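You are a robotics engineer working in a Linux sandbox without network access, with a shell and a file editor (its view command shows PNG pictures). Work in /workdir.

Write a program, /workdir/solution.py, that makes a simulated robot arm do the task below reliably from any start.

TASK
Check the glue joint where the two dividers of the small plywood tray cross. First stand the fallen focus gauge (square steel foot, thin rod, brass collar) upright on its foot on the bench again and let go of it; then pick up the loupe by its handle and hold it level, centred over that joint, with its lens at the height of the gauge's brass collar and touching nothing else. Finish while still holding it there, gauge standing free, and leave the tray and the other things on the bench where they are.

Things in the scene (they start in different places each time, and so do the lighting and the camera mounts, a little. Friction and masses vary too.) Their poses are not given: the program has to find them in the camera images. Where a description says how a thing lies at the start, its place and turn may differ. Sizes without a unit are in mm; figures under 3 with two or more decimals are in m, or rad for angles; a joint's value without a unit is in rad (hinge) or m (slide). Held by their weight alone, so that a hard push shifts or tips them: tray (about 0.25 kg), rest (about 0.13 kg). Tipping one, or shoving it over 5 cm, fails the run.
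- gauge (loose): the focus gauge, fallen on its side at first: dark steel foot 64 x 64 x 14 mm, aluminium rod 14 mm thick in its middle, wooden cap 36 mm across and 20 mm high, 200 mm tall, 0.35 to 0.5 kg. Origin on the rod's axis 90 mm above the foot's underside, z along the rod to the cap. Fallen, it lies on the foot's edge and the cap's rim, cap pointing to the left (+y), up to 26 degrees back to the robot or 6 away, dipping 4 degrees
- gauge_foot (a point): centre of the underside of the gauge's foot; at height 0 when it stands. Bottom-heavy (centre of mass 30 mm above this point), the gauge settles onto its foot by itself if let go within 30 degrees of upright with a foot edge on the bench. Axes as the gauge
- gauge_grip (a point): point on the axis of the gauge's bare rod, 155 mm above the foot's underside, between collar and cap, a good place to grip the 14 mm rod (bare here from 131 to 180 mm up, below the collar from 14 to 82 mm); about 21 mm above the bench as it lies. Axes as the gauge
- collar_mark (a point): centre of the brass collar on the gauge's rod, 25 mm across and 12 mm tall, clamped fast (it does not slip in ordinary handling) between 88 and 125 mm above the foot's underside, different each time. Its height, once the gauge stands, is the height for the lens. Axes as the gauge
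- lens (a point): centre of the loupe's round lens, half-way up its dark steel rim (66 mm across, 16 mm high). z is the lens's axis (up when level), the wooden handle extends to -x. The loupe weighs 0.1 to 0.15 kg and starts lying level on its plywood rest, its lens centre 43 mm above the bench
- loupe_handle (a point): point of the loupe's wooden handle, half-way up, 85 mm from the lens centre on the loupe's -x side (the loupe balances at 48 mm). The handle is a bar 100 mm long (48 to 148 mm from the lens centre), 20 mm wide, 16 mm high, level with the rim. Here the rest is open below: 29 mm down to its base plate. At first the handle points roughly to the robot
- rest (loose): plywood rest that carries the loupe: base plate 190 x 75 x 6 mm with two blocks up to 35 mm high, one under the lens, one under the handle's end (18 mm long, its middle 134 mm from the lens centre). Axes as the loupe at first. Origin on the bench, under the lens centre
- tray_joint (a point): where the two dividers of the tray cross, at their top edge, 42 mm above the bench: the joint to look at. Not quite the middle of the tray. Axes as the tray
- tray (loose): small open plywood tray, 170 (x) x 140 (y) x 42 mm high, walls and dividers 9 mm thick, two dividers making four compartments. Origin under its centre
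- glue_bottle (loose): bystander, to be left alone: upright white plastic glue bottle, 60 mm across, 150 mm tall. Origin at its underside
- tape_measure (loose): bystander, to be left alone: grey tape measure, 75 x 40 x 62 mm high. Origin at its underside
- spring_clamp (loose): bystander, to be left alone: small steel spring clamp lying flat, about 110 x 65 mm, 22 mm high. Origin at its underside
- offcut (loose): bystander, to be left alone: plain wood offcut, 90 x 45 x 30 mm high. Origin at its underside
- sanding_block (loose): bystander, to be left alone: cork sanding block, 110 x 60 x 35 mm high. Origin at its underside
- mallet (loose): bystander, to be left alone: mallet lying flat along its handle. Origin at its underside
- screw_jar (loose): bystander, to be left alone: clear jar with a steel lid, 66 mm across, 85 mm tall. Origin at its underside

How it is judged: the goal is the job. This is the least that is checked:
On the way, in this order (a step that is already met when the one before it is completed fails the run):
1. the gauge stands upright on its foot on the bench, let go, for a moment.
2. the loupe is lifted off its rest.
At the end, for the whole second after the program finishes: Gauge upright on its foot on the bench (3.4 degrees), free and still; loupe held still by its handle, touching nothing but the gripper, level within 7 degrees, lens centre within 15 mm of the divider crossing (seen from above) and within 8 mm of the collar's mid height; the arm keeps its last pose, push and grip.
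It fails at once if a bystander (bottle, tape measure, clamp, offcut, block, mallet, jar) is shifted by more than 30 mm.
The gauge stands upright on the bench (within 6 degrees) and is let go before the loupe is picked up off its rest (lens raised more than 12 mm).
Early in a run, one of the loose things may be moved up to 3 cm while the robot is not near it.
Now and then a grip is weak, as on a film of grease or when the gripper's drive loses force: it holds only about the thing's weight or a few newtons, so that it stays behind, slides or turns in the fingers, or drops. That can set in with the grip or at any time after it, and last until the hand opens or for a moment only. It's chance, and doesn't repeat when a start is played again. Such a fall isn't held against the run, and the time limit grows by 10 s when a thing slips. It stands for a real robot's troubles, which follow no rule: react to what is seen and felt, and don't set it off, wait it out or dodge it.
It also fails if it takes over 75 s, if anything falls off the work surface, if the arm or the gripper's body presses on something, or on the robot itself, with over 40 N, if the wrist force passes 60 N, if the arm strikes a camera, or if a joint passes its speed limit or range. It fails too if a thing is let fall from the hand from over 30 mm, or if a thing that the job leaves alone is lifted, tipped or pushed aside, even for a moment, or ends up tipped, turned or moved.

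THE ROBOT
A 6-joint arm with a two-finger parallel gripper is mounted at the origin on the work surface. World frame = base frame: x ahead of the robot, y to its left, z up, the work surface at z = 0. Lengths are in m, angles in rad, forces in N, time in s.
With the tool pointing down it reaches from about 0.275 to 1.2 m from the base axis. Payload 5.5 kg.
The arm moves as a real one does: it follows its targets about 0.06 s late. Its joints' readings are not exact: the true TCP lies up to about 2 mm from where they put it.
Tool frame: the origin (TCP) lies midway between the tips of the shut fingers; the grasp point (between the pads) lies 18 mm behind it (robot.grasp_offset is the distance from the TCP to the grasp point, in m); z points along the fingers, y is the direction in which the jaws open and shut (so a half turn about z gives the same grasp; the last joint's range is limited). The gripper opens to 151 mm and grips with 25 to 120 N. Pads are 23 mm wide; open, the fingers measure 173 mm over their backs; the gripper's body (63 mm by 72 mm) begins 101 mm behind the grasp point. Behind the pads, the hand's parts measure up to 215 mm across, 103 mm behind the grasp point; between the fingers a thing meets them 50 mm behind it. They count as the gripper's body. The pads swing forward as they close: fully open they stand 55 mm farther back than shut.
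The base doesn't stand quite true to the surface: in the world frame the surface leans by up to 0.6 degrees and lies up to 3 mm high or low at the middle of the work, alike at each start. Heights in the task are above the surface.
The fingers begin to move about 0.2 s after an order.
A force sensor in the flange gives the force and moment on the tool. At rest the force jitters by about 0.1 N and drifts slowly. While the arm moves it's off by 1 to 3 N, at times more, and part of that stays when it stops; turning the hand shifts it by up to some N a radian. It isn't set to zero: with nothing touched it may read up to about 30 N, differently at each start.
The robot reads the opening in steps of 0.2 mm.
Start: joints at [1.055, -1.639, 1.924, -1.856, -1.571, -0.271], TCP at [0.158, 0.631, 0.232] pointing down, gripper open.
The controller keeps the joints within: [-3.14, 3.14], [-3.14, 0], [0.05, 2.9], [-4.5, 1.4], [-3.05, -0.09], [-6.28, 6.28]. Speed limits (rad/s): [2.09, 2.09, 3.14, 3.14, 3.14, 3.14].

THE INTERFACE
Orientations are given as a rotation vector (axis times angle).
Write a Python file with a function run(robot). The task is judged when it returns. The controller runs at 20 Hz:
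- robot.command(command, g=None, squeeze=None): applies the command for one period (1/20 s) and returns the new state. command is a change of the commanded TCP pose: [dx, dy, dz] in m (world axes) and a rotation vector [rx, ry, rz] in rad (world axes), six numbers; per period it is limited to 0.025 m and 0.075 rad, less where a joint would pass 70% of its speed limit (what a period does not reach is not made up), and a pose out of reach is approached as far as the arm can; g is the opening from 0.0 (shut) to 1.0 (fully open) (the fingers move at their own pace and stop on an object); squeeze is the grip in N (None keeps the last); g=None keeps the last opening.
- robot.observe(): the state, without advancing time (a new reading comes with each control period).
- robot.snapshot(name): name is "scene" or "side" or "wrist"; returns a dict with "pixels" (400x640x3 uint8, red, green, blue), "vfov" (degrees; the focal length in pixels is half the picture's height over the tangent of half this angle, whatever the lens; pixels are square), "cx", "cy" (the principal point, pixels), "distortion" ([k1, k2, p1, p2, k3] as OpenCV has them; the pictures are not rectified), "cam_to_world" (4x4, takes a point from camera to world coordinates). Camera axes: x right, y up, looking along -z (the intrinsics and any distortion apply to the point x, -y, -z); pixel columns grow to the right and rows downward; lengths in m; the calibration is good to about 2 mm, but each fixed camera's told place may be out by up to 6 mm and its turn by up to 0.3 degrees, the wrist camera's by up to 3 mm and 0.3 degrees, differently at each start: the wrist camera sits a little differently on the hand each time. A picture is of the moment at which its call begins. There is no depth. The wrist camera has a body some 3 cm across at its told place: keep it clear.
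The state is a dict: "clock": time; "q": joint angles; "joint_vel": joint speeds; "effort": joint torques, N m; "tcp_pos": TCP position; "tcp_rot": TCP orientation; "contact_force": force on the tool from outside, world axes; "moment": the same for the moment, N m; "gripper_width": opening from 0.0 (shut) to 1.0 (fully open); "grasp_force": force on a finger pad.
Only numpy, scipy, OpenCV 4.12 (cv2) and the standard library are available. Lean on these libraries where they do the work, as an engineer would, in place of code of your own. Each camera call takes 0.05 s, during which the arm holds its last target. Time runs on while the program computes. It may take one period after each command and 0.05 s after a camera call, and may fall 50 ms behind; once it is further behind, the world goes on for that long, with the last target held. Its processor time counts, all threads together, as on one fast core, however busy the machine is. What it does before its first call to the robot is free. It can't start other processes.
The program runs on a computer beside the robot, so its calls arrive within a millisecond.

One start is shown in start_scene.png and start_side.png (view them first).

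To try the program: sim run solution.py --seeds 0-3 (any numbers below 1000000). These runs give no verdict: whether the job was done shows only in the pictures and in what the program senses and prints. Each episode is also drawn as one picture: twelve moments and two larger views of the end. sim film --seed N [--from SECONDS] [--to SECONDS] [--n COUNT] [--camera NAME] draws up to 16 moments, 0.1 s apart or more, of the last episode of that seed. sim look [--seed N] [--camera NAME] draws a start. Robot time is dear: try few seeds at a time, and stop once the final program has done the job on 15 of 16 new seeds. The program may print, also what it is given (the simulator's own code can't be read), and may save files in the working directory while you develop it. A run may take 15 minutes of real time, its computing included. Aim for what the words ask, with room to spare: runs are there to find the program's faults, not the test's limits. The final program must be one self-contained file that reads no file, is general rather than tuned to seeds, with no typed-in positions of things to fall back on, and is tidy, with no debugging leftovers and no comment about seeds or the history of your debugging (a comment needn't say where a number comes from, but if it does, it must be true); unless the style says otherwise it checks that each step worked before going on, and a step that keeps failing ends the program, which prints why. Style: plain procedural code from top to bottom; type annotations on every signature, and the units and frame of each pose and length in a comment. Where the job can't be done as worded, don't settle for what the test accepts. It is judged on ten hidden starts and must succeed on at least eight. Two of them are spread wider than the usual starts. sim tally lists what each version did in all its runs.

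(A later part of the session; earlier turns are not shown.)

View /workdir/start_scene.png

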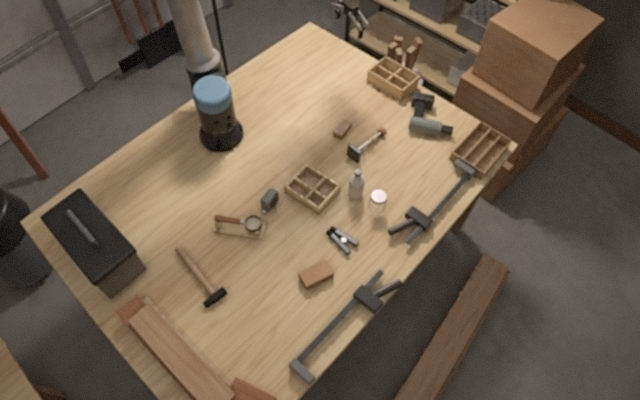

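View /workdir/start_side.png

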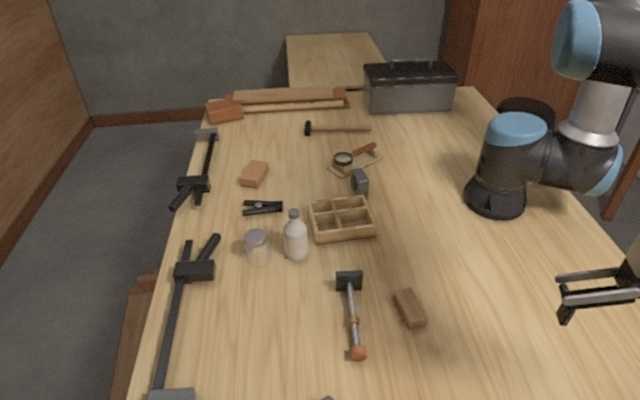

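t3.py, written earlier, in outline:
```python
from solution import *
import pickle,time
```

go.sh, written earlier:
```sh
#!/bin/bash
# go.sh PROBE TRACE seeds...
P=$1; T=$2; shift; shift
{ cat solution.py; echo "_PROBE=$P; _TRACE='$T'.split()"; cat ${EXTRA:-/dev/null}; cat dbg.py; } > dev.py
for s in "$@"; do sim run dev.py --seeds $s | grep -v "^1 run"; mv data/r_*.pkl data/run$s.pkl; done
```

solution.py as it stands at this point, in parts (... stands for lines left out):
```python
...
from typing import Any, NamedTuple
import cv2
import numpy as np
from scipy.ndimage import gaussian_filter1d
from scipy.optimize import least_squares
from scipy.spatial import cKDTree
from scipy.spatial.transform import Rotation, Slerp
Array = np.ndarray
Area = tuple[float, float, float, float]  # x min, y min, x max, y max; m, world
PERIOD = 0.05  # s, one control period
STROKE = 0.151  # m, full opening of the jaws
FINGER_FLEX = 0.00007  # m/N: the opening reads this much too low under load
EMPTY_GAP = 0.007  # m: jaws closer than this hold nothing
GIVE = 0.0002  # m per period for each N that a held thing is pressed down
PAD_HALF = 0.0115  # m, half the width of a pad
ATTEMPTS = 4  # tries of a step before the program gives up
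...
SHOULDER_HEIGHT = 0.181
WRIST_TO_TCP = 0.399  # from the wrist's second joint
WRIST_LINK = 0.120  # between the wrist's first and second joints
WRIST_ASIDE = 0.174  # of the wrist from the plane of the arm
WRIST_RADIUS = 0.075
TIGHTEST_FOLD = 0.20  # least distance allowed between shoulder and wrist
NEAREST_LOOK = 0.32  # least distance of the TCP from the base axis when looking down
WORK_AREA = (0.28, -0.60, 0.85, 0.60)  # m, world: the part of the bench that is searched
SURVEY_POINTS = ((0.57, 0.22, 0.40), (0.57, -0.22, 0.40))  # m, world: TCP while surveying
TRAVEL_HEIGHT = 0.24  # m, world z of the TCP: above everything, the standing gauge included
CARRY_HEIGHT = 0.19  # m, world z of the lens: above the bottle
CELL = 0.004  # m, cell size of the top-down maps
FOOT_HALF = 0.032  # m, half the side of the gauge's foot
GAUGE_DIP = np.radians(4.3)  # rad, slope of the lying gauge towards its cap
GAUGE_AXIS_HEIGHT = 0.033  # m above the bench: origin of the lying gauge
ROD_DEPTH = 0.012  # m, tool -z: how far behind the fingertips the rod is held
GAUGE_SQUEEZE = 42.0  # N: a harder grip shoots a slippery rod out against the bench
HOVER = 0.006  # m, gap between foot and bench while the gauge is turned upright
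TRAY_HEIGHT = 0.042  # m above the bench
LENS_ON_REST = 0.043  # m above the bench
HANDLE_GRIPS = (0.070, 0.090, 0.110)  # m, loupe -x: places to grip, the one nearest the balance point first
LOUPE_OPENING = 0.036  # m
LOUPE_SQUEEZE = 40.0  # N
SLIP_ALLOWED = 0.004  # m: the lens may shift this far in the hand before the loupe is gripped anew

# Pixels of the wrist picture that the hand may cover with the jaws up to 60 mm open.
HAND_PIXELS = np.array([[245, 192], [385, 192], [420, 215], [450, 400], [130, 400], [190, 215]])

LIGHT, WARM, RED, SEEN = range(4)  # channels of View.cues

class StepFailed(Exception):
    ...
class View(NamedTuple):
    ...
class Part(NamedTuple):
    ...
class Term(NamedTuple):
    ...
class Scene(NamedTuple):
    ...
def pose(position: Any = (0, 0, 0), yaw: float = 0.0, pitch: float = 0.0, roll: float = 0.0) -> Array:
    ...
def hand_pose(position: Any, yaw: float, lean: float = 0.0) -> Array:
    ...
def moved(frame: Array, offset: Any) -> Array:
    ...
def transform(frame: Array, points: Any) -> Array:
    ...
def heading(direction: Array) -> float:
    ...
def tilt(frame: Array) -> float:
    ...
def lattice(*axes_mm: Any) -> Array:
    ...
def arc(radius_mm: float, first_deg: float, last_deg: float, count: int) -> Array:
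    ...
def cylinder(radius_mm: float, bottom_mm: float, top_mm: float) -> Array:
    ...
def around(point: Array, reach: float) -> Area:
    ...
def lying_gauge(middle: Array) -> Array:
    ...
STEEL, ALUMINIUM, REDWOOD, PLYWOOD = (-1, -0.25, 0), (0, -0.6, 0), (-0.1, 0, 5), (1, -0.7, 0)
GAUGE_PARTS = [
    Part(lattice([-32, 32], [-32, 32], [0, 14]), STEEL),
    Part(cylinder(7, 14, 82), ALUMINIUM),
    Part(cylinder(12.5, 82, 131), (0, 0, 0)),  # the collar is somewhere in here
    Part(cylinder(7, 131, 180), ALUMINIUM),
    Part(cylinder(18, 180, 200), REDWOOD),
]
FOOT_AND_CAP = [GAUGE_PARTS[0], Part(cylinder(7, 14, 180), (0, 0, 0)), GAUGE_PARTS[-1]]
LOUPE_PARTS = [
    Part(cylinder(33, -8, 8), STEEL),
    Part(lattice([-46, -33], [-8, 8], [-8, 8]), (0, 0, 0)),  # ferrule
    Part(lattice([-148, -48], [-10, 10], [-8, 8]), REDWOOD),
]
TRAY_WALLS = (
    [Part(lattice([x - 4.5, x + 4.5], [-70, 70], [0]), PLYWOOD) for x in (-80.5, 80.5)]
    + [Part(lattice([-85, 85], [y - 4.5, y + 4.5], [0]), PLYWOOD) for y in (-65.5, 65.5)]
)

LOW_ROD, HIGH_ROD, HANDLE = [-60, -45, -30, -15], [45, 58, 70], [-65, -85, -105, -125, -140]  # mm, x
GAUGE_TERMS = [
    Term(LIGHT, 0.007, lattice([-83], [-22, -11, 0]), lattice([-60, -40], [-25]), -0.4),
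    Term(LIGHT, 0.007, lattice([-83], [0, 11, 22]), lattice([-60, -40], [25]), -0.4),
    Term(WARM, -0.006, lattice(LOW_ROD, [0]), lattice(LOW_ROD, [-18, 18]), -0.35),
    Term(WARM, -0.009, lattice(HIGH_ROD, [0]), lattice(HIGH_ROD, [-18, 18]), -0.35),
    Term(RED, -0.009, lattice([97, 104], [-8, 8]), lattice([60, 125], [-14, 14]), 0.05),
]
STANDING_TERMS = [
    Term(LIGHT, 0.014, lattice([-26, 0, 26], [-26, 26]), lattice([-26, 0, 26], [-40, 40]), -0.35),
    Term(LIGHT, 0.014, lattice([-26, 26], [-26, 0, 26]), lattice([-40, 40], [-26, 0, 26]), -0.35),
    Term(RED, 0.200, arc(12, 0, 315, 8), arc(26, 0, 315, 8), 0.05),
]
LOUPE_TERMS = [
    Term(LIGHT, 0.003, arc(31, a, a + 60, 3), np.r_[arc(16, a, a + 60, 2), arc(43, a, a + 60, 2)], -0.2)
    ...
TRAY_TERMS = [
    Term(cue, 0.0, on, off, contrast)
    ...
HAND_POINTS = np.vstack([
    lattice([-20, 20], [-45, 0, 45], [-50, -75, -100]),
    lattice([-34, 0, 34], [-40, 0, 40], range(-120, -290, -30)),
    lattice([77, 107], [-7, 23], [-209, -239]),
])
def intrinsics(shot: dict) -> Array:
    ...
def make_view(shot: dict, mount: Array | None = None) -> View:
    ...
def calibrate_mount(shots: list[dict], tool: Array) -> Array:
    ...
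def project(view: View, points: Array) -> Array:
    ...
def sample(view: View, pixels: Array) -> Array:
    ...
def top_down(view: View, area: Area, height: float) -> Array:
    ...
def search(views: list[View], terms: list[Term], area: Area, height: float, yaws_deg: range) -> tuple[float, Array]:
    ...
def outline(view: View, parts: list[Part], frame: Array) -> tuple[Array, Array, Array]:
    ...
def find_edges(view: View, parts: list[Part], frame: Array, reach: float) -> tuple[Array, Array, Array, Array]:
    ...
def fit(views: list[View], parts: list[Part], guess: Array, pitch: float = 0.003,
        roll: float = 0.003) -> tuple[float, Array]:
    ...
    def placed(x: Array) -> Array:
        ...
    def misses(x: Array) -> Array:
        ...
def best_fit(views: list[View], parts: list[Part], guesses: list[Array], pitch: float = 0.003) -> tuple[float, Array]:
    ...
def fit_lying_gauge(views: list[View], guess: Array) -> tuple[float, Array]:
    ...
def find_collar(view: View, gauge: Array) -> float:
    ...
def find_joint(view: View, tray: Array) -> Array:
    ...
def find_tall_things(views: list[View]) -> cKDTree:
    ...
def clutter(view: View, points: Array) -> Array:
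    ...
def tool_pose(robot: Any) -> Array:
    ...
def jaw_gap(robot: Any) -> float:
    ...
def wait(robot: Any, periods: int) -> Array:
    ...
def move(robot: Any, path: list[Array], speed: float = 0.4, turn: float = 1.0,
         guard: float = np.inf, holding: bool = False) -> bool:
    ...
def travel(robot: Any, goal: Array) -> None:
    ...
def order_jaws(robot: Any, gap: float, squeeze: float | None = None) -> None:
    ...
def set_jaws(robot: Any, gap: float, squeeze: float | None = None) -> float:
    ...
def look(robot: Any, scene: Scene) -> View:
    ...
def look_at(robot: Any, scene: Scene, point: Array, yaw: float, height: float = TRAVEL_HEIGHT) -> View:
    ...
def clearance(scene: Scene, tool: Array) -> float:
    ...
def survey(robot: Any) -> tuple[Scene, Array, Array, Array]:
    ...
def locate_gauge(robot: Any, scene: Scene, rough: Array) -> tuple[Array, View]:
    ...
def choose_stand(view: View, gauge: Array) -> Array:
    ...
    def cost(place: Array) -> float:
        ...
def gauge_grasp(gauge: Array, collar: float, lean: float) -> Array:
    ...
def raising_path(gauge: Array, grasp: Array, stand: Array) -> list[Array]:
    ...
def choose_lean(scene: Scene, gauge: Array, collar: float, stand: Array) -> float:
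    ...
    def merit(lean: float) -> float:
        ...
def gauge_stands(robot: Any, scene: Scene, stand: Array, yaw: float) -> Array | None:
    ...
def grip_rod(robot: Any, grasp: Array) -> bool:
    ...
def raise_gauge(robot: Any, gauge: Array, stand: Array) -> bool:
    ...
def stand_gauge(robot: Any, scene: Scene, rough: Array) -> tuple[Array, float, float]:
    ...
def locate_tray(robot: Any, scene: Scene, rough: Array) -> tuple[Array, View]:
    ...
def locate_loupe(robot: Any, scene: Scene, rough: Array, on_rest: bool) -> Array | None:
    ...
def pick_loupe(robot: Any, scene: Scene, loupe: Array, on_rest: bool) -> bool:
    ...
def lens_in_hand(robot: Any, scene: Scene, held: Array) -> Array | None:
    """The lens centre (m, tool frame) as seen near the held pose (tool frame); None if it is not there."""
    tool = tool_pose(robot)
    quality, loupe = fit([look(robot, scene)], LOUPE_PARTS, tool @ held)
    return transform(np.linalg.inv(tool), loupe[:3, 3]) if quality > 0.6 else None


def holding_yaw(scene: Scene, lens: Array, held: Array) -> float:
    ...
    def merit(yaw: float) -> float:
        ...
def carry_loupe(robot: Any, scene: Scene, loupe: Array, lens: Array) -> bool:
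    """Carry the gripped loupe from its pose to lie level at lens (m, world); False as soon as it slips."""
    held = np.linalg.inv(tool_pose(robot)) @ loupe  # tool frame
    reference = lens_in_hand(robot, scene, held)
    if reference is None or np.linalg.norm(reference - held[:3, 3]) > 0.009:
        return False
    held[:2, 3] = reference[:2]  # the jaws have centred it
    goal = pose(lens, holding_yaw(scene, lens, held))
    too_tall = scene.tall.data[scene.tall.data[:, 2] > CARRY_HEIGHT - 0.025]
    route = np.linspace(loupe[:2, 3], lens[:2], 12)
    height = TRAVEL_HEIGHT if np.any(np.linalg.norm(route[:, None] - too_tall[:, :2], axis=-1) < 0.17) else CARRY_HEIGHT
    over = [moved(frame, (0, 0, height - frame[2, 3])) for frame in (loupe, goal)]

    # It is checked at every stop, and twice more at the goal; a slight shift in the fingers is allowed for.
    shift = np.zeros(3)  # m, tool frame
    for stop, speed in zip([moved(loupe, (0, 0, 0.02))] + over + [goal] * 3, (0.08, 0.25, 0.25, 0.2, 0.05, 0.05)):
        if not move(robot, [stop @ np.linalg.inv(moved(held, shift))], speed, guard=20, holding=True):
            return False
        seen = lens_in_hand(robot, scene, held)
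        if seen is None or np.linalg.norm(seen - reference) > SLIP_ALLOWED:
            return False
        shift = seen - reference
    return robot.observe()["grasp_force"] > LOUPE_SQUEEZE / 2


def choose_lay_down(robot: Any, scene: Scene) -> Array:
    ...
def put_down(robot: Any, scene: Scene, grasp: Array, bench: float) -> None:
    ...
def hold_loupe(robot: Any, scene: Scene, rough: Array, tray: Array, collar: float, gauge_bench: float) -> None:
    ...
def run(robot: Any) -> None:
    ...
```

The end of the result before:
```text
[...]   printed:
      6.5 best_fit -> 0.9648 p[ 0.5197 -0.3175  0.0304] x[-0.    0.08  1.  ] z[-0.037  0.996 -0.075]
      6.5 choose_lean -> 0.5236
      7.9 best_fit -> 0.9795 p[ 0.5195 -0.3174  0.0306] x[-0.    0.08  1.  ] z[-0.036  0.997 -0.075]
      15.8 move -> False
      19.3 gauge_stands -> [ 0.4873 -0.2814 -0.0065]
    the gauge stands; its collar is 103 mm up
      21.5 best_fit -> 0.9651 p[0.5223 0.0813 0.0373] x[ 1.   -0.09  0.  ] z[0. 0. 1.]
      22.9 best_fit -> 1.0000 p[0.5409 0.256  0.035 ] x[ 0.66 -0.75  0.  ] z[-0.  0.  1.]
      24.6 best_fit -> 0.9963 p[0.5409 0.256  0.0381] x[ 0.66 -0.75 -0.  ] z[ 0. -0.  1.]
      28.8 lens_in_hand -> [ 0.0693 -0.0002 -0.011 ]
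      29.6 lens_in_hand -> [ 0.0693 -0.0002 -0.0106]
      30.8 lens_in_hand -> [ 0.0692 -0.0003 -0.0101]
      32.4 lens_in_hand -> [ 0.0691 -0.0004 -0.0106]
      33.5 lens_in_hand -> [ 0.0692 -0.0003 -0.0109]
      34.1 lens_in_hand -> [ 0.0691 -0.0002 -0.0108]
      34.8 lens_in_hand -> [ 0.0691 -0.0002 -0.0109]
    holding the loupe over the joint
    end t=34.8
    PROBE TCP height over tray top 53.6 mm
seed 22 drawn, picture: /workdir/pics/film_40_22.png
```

```bash
cd /workdir; cat > t9.py <<'E'
from t3 import *
def tp(st):
    T=pose(st['tcp_pos']);T[:3,:3]=Rotation.from_rotvec(st['tcp_rot']).as_matrix();return T
S=[]
for sd in (17,21,22,0,1,8,10,19,12):
    L=pickle.load(open(f'data/run{sd}.pkl','rb'));sh=[x[2] for x in L['shots']];m=calibrate_mount(sh[2:4],tp(L['shots'][3][1]));g=[];last=0
    for n,st,d in L['shots']:
        if n=='wrist' and st['grasp_force']>15 and st['gripper_width']>.09:
            if st['clock']-last>4: g=[];S.append((sd,g))
            last=st['clock'];g.append((tp(st),make_view(d,m),d))
if __name__=='__main__':
  for look in ((-1,-.25,0),(-.5,-.6,0),(0,-1,0)):
    print(look)
    for sd,g in S:
        P=[Part(LOUPE_PARTS[0].corners,look)]+LOUPE_PARTS[1:];r=[fit([v],P,T@pose((.07,0,-.008),roll=np.pi)) for T,v,d in g]
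        print(' ',sd,' '.join('%5.1f'%(1000*(np.linalg.inv(T)@F)[2,3]) for (T,v,d),(q,F) in zip(g,r)),'  q %.2f'%min(q for q,F in r))
  cv2.imwrite('m.png',np.vstack([np.hstack([cv2.resize(d['pixels'][70:320,240:370,::-1],None,fx=2.5,fy=2.5,interpolation=cv2.INTER_CUBIC) for T,v,d in (g+g)[:5]]) for sd,g in (S[0],S[2])]))
E
python3 t9.py
```

View /workdir/m.png

```text
(-1, -0.25, 0)
  17 -11.5 -11.5 -11.1  -7.7 -10.3   q 0.92
  17  -5.4  -4.7  -1.3   q 0.92
  17  -4.5  -3.2  -2.3   0.6   q 0.95
  21 -11.4  -5.5   q 0.97
  21  -4.6  -4.3  -4.3  -4.5  -4.3  -4.5  -4.4  -4.4   q 0.90
  22 -10.8 -10.4 -10.1 -10.5 -10.5 -10.6 -10.6 -10.6   q 0.92
  0 -11.3  -6.5  -5.9   q 1.00
  0  -0.4   0.4   0.8   1.0   0.4   0.3   0.3   q 0.91
  1 -10.3 -10.1  -9.8 -10.0  -9.3  -9.4  -9.4   q 0.80
  8 -10.1 -10.0 -10.0  -9.6  -9.5  -9.5  -9.6   q 0.95
  10  -9.9  -9.8 -10.0 -10.0  -9.3  -9.4  -9.4   q 0.90
  19 -10.1  -9.9  -9.8 -10.3 -10.2 -10.6 -10.3   q 0.84
  12 -11.1 -10.9   q 0.99
  12  -1.5  -1.2  -1.2  -1.6  -1.2  -1.3  -1.2   q 0.85
(-0.5, -0.6, 0)
  17  -8.4  -8.6  -9.3 -10.9  -8.9   q 0.96
  17  -3.9  -2.8  -5.6   q 0.98
  17  -1.7  -0.2   0.2  -2.6   q 0.98
  21  -8.2  -2.4   q 0.98
  21  -1.3  -1.2  -0.8  -1.1  -0.9  -1.0  -1.0  -0.9   q 0.95
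  22  -8.1  -7.7  -6.9  -8.2  -7.9  -8.1  -8.2  -8.0   q 0.99
  0  -8.6  -4.1  -3.7   q 1.00
  0   2.1   2.8  -0.7  -0.2   1.3   1.0   0.9   q 0.98
  1  -8.5  -8.5  -8.5  -9.4  -9.2  -9.1  -9.3   q 0.99
  8  -7.6  -7.4  -6.0  -7.9  -7.4  -7.4  -7.6   q 0.95
  10  -6.0  -5.8  -7.4  -8.5  -9.7  -9.8  -9.8   q 0.93
  19  -7.0  -7.0  -6.3  -7.3  -9.1  -9.3  -9.1   q 0.98
  12  -8.0  -7.6   q 0.99
  12   1.6   2.0   1.9   0.1  -1.2  -1.3  -1.3   q 0.97
(0, -1, 0)
  17  -6.9  -6.6  -4.5  -8.6  -7.0   q 0.94
  17  -2.7  -1.5  -2.8   q 0.92
  17   0.1   2.3   4.1  -0.0   q 0.96
  21  -4.9   1.2   q 0.97
  21   2.4   2.7   2.9   1.3   1.9   1.7   1.8   1.9   q 0.95
  22  -5.4  -5.1  -4.2  -5.9  -5.4  -5.6  -5.5  -5.6   q 0.95
  0  -6.3  -1.0   0.4   q 0.93
  0   5.3   8.6   1.6   0.4   3.0   3.2   3.3   q 0.84
  1  -5.7  -5.6  -5.4  -7.0  -7.5  -7.6  -7.3   q 0.97
  8  -5.6  -5.4  -2.7  -6.6  -6.8  -6.7  -7.0   q 0.88
  10  -3.4  -2.6  -0.2  -6.8  -8.2  -8.5  -8.4   q 0.89
  19  -4.2  -4.2  -3.0  -6.0  -7.3  -7.6  -7.5   q 0.97
  12  -5.1  -4.6   q 0.98
  12   5.0   5.2   4.8   1.7   0.5   0.4   0.3   q 0.95
```

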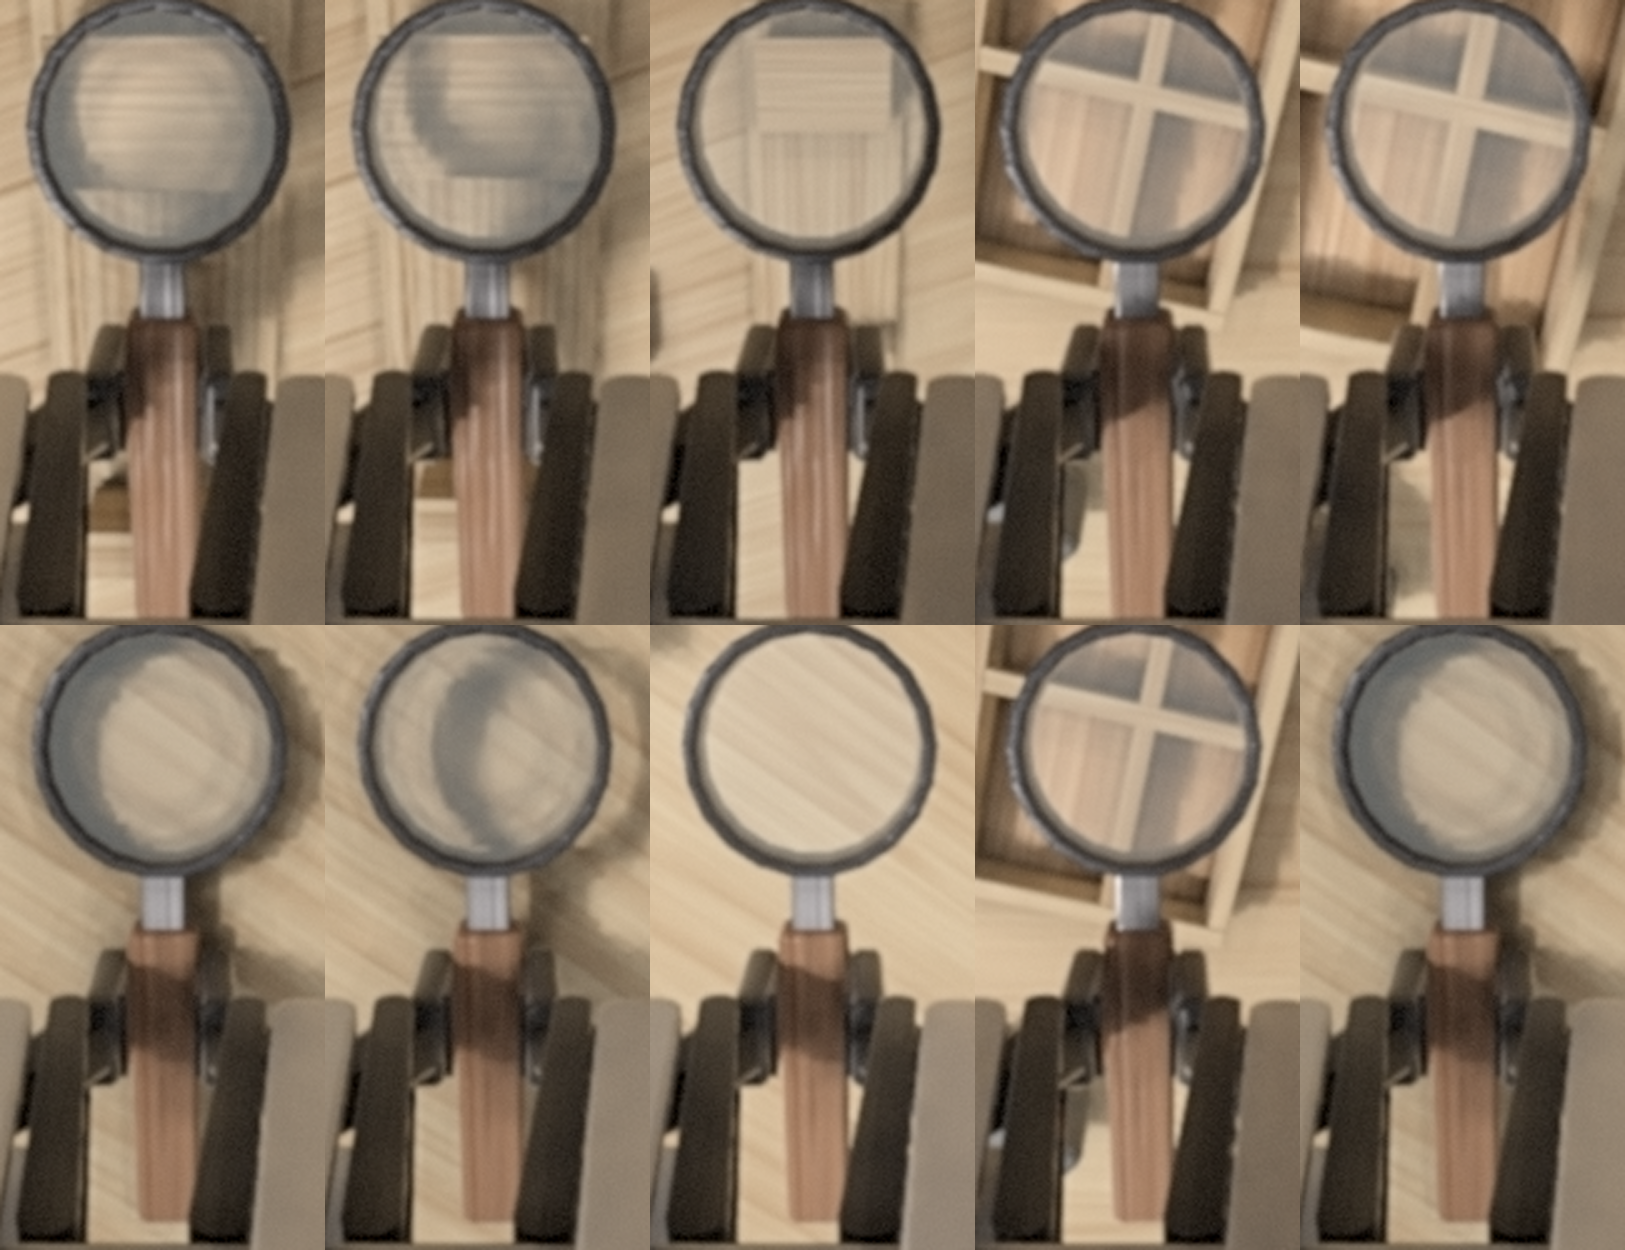

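```bash
cd /workdir; sed -i 's/for look in .*/for look in ((-1,0,0),(-1,-.25,0),(-1,-.5,0)):/; s/+LOUPE_PARTS\[1:\]/+[LOUPE_PARTS[1]]/' t9.py; python3 t9.py
```

```text
(-1, 0, 0)
  17 -11.9 -11.9 -11.1  -7.1  -9.5   q 0.84
  17  -3.2  -3.6  -0.1   q 0.69
  17  -4.9  -3.6  -2.6   1.2   q 0.84
  21 -11.7  -5.8   q 0.95
  21  -5.0  -4.6  -4.4  -4.6  -4.6  -4.7  -4.6  -4.7   q 0.82
  22 -11.3 -10.9 -10.4 -10.5 -10.8 -11.0 -11.0 -11.0   q 0.78
  0 -11.8  -6.9  -6.1   q 0.98
  0  -0.8   0.4   1.0   2.6   0.3   0.4   0.4   q 0.84
  1 -10.7 -10.4  -9.9  -7.0  -8.0  -8.3  -8.3   q 0.80
  8 -10.6 -10.4 -10.0  -9.1  -9.4  -9.6  -9.5   q 0.88
  10 -10.3  -9.9  -9.9 -10.1  -8.8  -9.0  -8.8   q 0.84
  19 -10.6 -10.3 -10.0 -10.3  -6.2  -6.3  -6.1   q 0.81
  12 -11.5 -11.2   q 1.00
  12  -1.9  -1.5  -1.3  -1.8  -0.5  -0.7  -0.7   q 0.76
(-1, -0.25, 0)
  17 -11.5 -11.5 -11.1  -7.7 -10.4   q 0.93
  17  -5.3  -4.9  -1.1   q 0.92
  17  -4.5  -3.2  -2.4   0.7   q 0.96
  21 -11.4  -5.5   q 0.97
  21  -4.6  -4.3  -4.2  -4.4  -4.3  -4.5  -4.4  -4.3   q 0.91
  22 -10.7 -10.4 -10.1 -10.5 -10.5 -10.6 -10.6 -10.6   q 0.92
  0 -11.3  -6.5  -5.9   q 1.00
  0  -0.4   0.4   0.8   1.1   0.5   0.3   0.4   q 0.92
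  1 -10.3 -10.1  -9.8 -10.0  -9.3  -9.4  -9.4   q 0.80
  8 -10.2 -10.0 -10.0  -9.6  -9.5  -9.5  -9.6   q 0.95
  10  -9.9  -9.8 -10.0 -10.0  -9.3  -9.4  -9.4   q 0.90
  19 -10.1 -10.0  -9.8 -10.3 -10.2 -10.5 -10.4   q 0.84
  12 -11.1 -11.0   q 1.00
  12  -1.5  -1.2  -1.1  -1.6  -1.2  -1.3  -1.2   q 0.87
(-1, -0.5, 0)
  17 -10.7 -10.7 -10.9  -9.1 -10.7   q 0.91
  17  -5.1  -4.3  -5.2   q 0.81
  17  -3.7  -2.6  -2.0  -1.9   q 0.86
  21 -11.0  -5.0   q 0.97
  21  -4.0  -3.9  -3.8  -3.9  -3.8  -4.0  -3.9  -3.8   q 0.99
  22 -10.1  -9.8  -9.5 -10.1 -10.0 -10.1 -10.1 -10.0   q 0.99
  0 -10.7  -6.0  -5.5   q 1.00
  0   0.2   0.6   0.5   0.6   0.5   0.4   0.3   q 0.93
  1  -9.9  -9.8  -9.7 -10.5  -9.4  -9.5  -9.5   q 0.90
  8  -9.5  -9.4  -9.8  -9.7  -9.7  -9.7  -9.7   q 0.99
  10  -9.2  -9.4 -10.1  -9.5  -9.3  -9.5  -9.5   q 0.90
  19  -9.6  -9.5  -9.6  -9.6 -10.8 -10.9 -10.8   q 0.93
  12 -10.5 -10.3   q 1.00
  12  -0.8  -0.7  -0.7  -1.3  -2.0  -1.9  -2.0   q 0.95
```

```bash
cd /workdir; python3 - <<'E'
s=open('solution.py').read()
def rep(a,b,n=1):
    global s
    assert s.count(a)==n,(s.count(a),a); s=s.replace(a,b)
rep('''TRAY_WALLS = (''','''# In the hand only the rim is measured, with a look that gives the same size over light and dark ground.
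HELD_LENS = [Part(cylinder(32.5, -8, 8), (-1, -0.55, 0)), LOUPE_PARTS[1]]
TRAY_WALLS = (''')
rep("LOUPE_PARTS, tool @ held)","HELD_LENS, tool @ held)")
rep("SLIP_ALLOWED = 0.004 ","SLIP_ALLOWED = 0.0045 ")
rep('''        shift = seen - reference
    return robot.observe()["grasp_force"] > LOUPE_SQUEEZE / 2
''','''        if robot.observe()["grasp_force"] < LOUPE_SQUEEZE / 2:
            return False
        shift = seen - reference
    return True
''')
open('solution.py','w').write(s)
E
./go.sh 1 "best_fit lens_in_hand choose_lean gauge_stands" 23 24 25 26 27 28 | cut -c1-100
```

```text
seed 23: ran (61.82 s, 2.12 s of it while the program computed)
  peaks (forces smoothed over 0.04 s; joint_speed as a share of its limit): {'wrist_N': 14.54, 'join
  printed:
      6.7 best_fit -> 0.9512 p[0.4884 0.1319 0.0405] x[0.02 0.07 1.  ] z[ 0.237  0.969 -0.075]
      6.8 choose_lean -> 0.5236
      8.1 best_fit -> 0.9318 p[0.4892 0.1346 0.0292] x[0.02 0.07 1.  ] z[ 0.236  0.969 -0.075]
      19.6 gauge_stands -> [ 0.5081  0.1791 -0.0039]
    the gauge stands; its collar is 109 mm up
      22.2 best_fit -> 0.9407 p[0.6218 0.0338 0.04  ] x[ 0.92 -0.4  -0.  ] z[-0. -0.  1.]
      23.5 best_fit -> 1.0000 p[ 0.5497 -0.205   0.0388] x[0.99 0.14 0.  ] z[-0. -0.  1.]
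      25.2 best_fit -> 1.0000 p[ 0.5499 -0.2053  0.0417] x[ 0.99  0.14 -0.  ] z[ 0. -0.  1.]
      29.3 lens_in_hand -> [ 0.0706  0.0002 -0.0132]
      30.2 lens_in_hand -> [ 0.0706  0.0003 -0.0131]
      31.4 lens_in_hand -> [ 0.0698  0.0005 -0.0016]
    the loupe slipped
      39.4 best_fit -> 0.9564 p[0.622  0.0339 0.0401] x[ 0.92 -0.4   0.  ] z[-0. -0.  1.]
      41.2 best_fit -> 1.0000 p[ 0.5963 -0.4021  0.0097] x[ 0.82 -0.57  0.04] z[-0.029  0.02   0.999
      43.6 best_fit -> 0.9840 p[ 0.5957 -0.4018  0.0059] x[ 0.82 -0.58  0.  ] z[-0.002  0.001  1.   
      47.6 lens_in_hand -> [ 0.0709  0.0003 -0.0079]
      48.5 lens_in_hand -> [ 0.0709  0.0003 -0.0077]
      49.8 lens_in_hand -> [ 0.071   0.0002 -0.007 ]
      51.9 lens_in_hand -> [ 0.071   0.0002 -0.0069]
      53.0 lens_in_hand -> [ 0.071   0.0002 -0.0074]
      53.6 lens_in_hand -> [ 0.071   0.0002 -0.0073]
      54.3 lens_in_hand -> [ 0.071   0.0002 -0.0073]
    holding the loupe over the joint
    end t=54.3
    PROBE TCP height over tray top 60.2 mm
seed 23 drawn, picture: /workdir/pics/film_41_23.png
seed 24: ran (40.16 s, 1.26 s of it while the program computed)
  peaks (forces smoothed over 0.04 s; joint_speed as a share of its limit): {'wrist_N': 9.74, 'joint
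  printed:
      7.0 best_fit -> 0.9720 p[0.5012 0.1465 0.0297] x[0.04 0.06 1.  ] z[ 0.513  0.855 -0.075]
      7.1 choose_lean -> 0.5236
      8.5 best_fit -> 0.9878 p[0.5009 0.1468 0.0299] x[0.04 0.06 1.  ] z[ 0.516  0.853 -0.075]
      19.9 gauge_stands -> [ 0.5129  0.1846 -0.0048]
    the gauge stands; its collar is 89 mm up
      22.8 best_fit -> 0.9331 p[ 0.4987 -0.0634  0.0382] x[ 0.99 -0.17 -0.  ] z[0. 0. 1.]
      23.9 best_fit -> 1.0000 p[ 0.5891 -0.243   0.0373] x[0.99 0.15 0.  ] z[-0. -0.  1.]
      25.6 best_fit -> 0.9963 p[ 0.5892 -0.243   0.0396] x[ 0.99  0.15 -0.  ] z[ 0. -0.  1.]
      29.7 lens_in_hand -> [ 0.0691 -0.     -0.0138]
      30.6 lens_in_hand -> [ 0.0691 -0.0001 -0.0136]
      31.8 lens_in_hand -> [ 0.0692 -0.0001 -0.0137]
      33.2 lens_in_hand -> [ 0.0692 -0.0003 -0.0145]
      34.3 lens_in_hand -> [ 0.0691  0.     -0.0139]
      35.0 lens_in_hand -> [ 0.0692 -0.     -0.014 ]
      35.6 lens_in_hand -> [ 0.0691 -0.     -0.0139]
    holding the loupe over the joint
    end t=35.6
    PROBE TCP height over tray top 32.9 mm
seed 24 drawn, picture: /workdir/pics/film_42_24.png
seed 25: ran (42.33 s, 1.43 s of it while the program computed)
  peaks (forces smoothed over 0.04 s; joint_speed as a share of its limit): {'wrist_N': 14.31, 'join
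  printed:
      6.3 best_fit -> 0.9919 p[0.5468 0.1363 0.0397] x[-0.01  0.07  1.  ] z[-0.088  0.993 -0.075]
      6.4 choose_lean -> 0.5236
      7.8 best_fit -> 0.9279 p[0.547  0.1382 0.0277] x[-0.01  0.07  1.  ] z[-0.089  0.993 -0.075]
      19.3 gauge_stands -> [ 0.5729  0.1762 -0.0041]
    the gauge stands; its collar is 111 mm up
      21.5 best_fit -> 0.9583 p[ 0.4504 -0.0827  0.0384] x[1.   0.08 0.  ] z[-0.  0.  1.]
      22.8 best_fit -> 0.9925 p[ 0.5254 -0.3216  0.0373] x[ 0.86  0.52 -0.  ] z[0. 0. 1.]
      24.5 best_fit -> 0.9853 p[ 0.5252 -0.3216  0.0417] x[ 0.86  0.52 -0.  ] z[0. 0. 1.]
      28.6 lens_in_hand -> [ 0.0697  0.0005 -0.0124]
      29.4 lens_in_hand -> [ 0.0696  0.0005 -0.012 ]
      30.6 lens_in_hand -> [ 0.0697  0.0005 -0.0118]
      32.3 lens_in_hand -> [ 0.0697  0.0007 -0.0118]
      33.4 lens_in_hand -> [ 0.0697  0.0006 -0.0122]
      34.0 lens_in_hand -> [ 0.0697  0.0006 -0.0121]
      34.7 lens_in_hand -> [ 0.0696  0.0006 -0.012 ]
    holding the loupe over the joint
    end t=34.7
    PROBE TCP height over tray top 60.4 mm
seed 25 drawn, picture: /workdir/pics/film_43_25.png
seed 26: ran (41.07 s, 1.27 s of it while the program computed)
  peaks (forces smoothed over 0.04 s; joint_speed as a share of its limit): {'wrist_N': 12.96, 'join
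  printed:
      6.1 best_fit -> 0.9441 p[ 0.5433 -0.3436  0.0322] x[-0.02  0.07  1.  ] z[-0.293  0.953 -0.075]
      6.1 choose_lean -> 0.5236
      7.5 best_fit -> 0.9393 p[ 0.5434 -0.3437  0.031 ] x[-0.02  0.07  1.  ] z[-0.292  0.953 -0.075]
      19.0 gauge_stands -> [ 0.5299 -0.2981  0.0002]
    the gauge stands; its collar is 108 mm up
      21.0 best_fit -> 0.9561 p[ 0.5815 -0.0201  0.0384] x[1.   0.06 0.  ] z[-0.  0.  1.]
      22.3 best_fit -> 0.9098 p[0.6058 0.257  0.0378] x[ 0.99 -0.12 -0.  ] z[0. 0. 1.]
      24.1 best_fit -> 0.9442 p[0.6056 0.2571 0.038 ] x[ 0.99 -0.12 -0.  ] z[ 0. -0.  1.]
      28.1 lens_in_hand -> [ 0.0694  0.0005 -0.0144]
      29.1 lens_in_hand -> [ 0.0695  0.0005 -0.0141]
      30.2 lens_in_hand -> [ 0.0695  0.0005 -0.014 ]
      32.1 lens_in_hand -> [ 0.0694  0.0003 -0.0148]
      33.2 lens_in_hand -> [ 0.0695  0.0005 -0.0145]
      33.9 lens_in_hand -> [ 0.0695  0.0004 -0.0146]
      34.5 lens_in_hand -> [ 0.0695  0.0005 -0.0146]
    holding the loupe over the joint
    end t=34.5
    PROBE TCP height over tray top 51.4 mm
seed 26 drawn, picture: /workdir/pics/film_44_26.png
seed 27: ran (42.93 s, 2.13 s of it while the program computed)
  peaks (forces smoothed over 0.04 s; joint_speed as a share of its limit): {'wrist_N': 12.36, 'join
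  printed:
      7.4 best_fit -> 0.9894 p[0.6162 0.2701 0.03  ] x[-0.03  0.07  1.  ] z[-0.405  0.911 -0.075]
      7.4 choose_lean -> 0.5236
      8.8 best_fit -> 0.9949 p[0.6165 0.2701 0.0302] x[-0.03  0.07  1.  ] z[-0.407  0.91  -0.075]
      20.3 gauge_stands -> [ 0.5583  0.3213 -0.0072]
    the gauge stands; its collar is 116 mm up
      22.2 best_fit -> 0.8944 p[0.6579 0.0516 0.0381] x[ 0.96  0.28 -0.  ] z[0. 0. 1.]
      23.5 best_fit -> 1.0000 p[ 0.5526 -0.2683  0.0386] x[ 0.8 -0.6 -0. ] z[ 0. -0.  1.]
      25.2 best_fit -> 1.0000 p[ 0.553  -0.2682  0.0402] x[ 0.8 -0.6 -0. ] z[ 0. -0.  1.]
      29.3 lens_in_hand -> [ 0.0695 -0.     -0.0125]
      30.2 lens_in_hand -> [ 0.0696 -0.     -0.0124]
      31.4 lens_in_hand -> [ 0.0695 -0.0001 -0.0121]
      33.2 lens_in_hand -> [ 0.0697 -0.0001 -0.0129]
      34.2 lens_in_hand -> [ 0.0696 -0.0001 -0.0129]
      34.9 lens_in_hand -> [ 0.0696 -0.0001 -0.0128]
      35.5 lens_in_hand -> [ 0.0696 -0.0001 -0.0126]
    holding the loupe over the joint
    end t=35.5
    PROBE TCP height over tray top 59.2 mm
seed 27 drawn, picture: /workdir/pics/film_45_27.png
seed 28: ran (40.73 s, 1.33 s of it while the program computed)
  peaks (forces smoothed over 0.04 s; joint_speed as a share of its limit): {'wrist_N': 11.06, 'join
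  printed:
      6.5 best_fit -> 1.0000 p[0.5354 0.1803 0.0409] x[-0.01  0.07  1.  ] z[-0.128  0.989 -0.075]
      6.5 choose_lean -> 0.5236
      7.9 best_fit -> 0.9409 p[0.5353 0.1835 0.0283] x[-0.01  0.07  1.  ] z[-0.13   0.989 -0.075]
      19.5 gauge_stands -> [ 0.5274  0.227  -0.0079]
    the gauge stands; its collar is 95 mm up
      21.6 best_fit -> 0.8471 p[0.6055 0.0426 0.0384] x[ 1.   -0.04 -0.  ] z[0. 0. 1.]
      23.1 best_fit -> 1.0000 p[ 0.5258 -0.1897  0.0373] x[0.82 0.57 0.  ] z[-0. -0.  1.]
      24.8 best_fit -> 1.0000 p[ 0.5258 -0.1897  0.0399] x[ 0.82  0.57 -0.  ] z[-0.  0.  1.]
      28.9 lens_in_hand -> [ 0.0689 -0.     -0.0124]
      29.7 lens_in_hand -> [ 0.0688  0.0001 -0.0126]
      30.9 lens_in_hand -> [ 0.0689  0.0002 -0.0126]
      32.6 lens_in_hand -> [ 0.0689  0.0002 -0.0126]
      33.7 lens_in_hand -> [ 0.0689  0.0002 -0.0129]
      34.3 lens_in_hand -> [ 0.0689  0.0002 -0.0129]
      35.0 lens_in_hand -> [ 0.0689  0.0002 -0.0128]
    holding the loupe over the joint
    end t=35.0
    PROBE TCP height over tray top 44.3 mm
seed 28 drawn, picture: /workdir/pics/film_46_28.png
```

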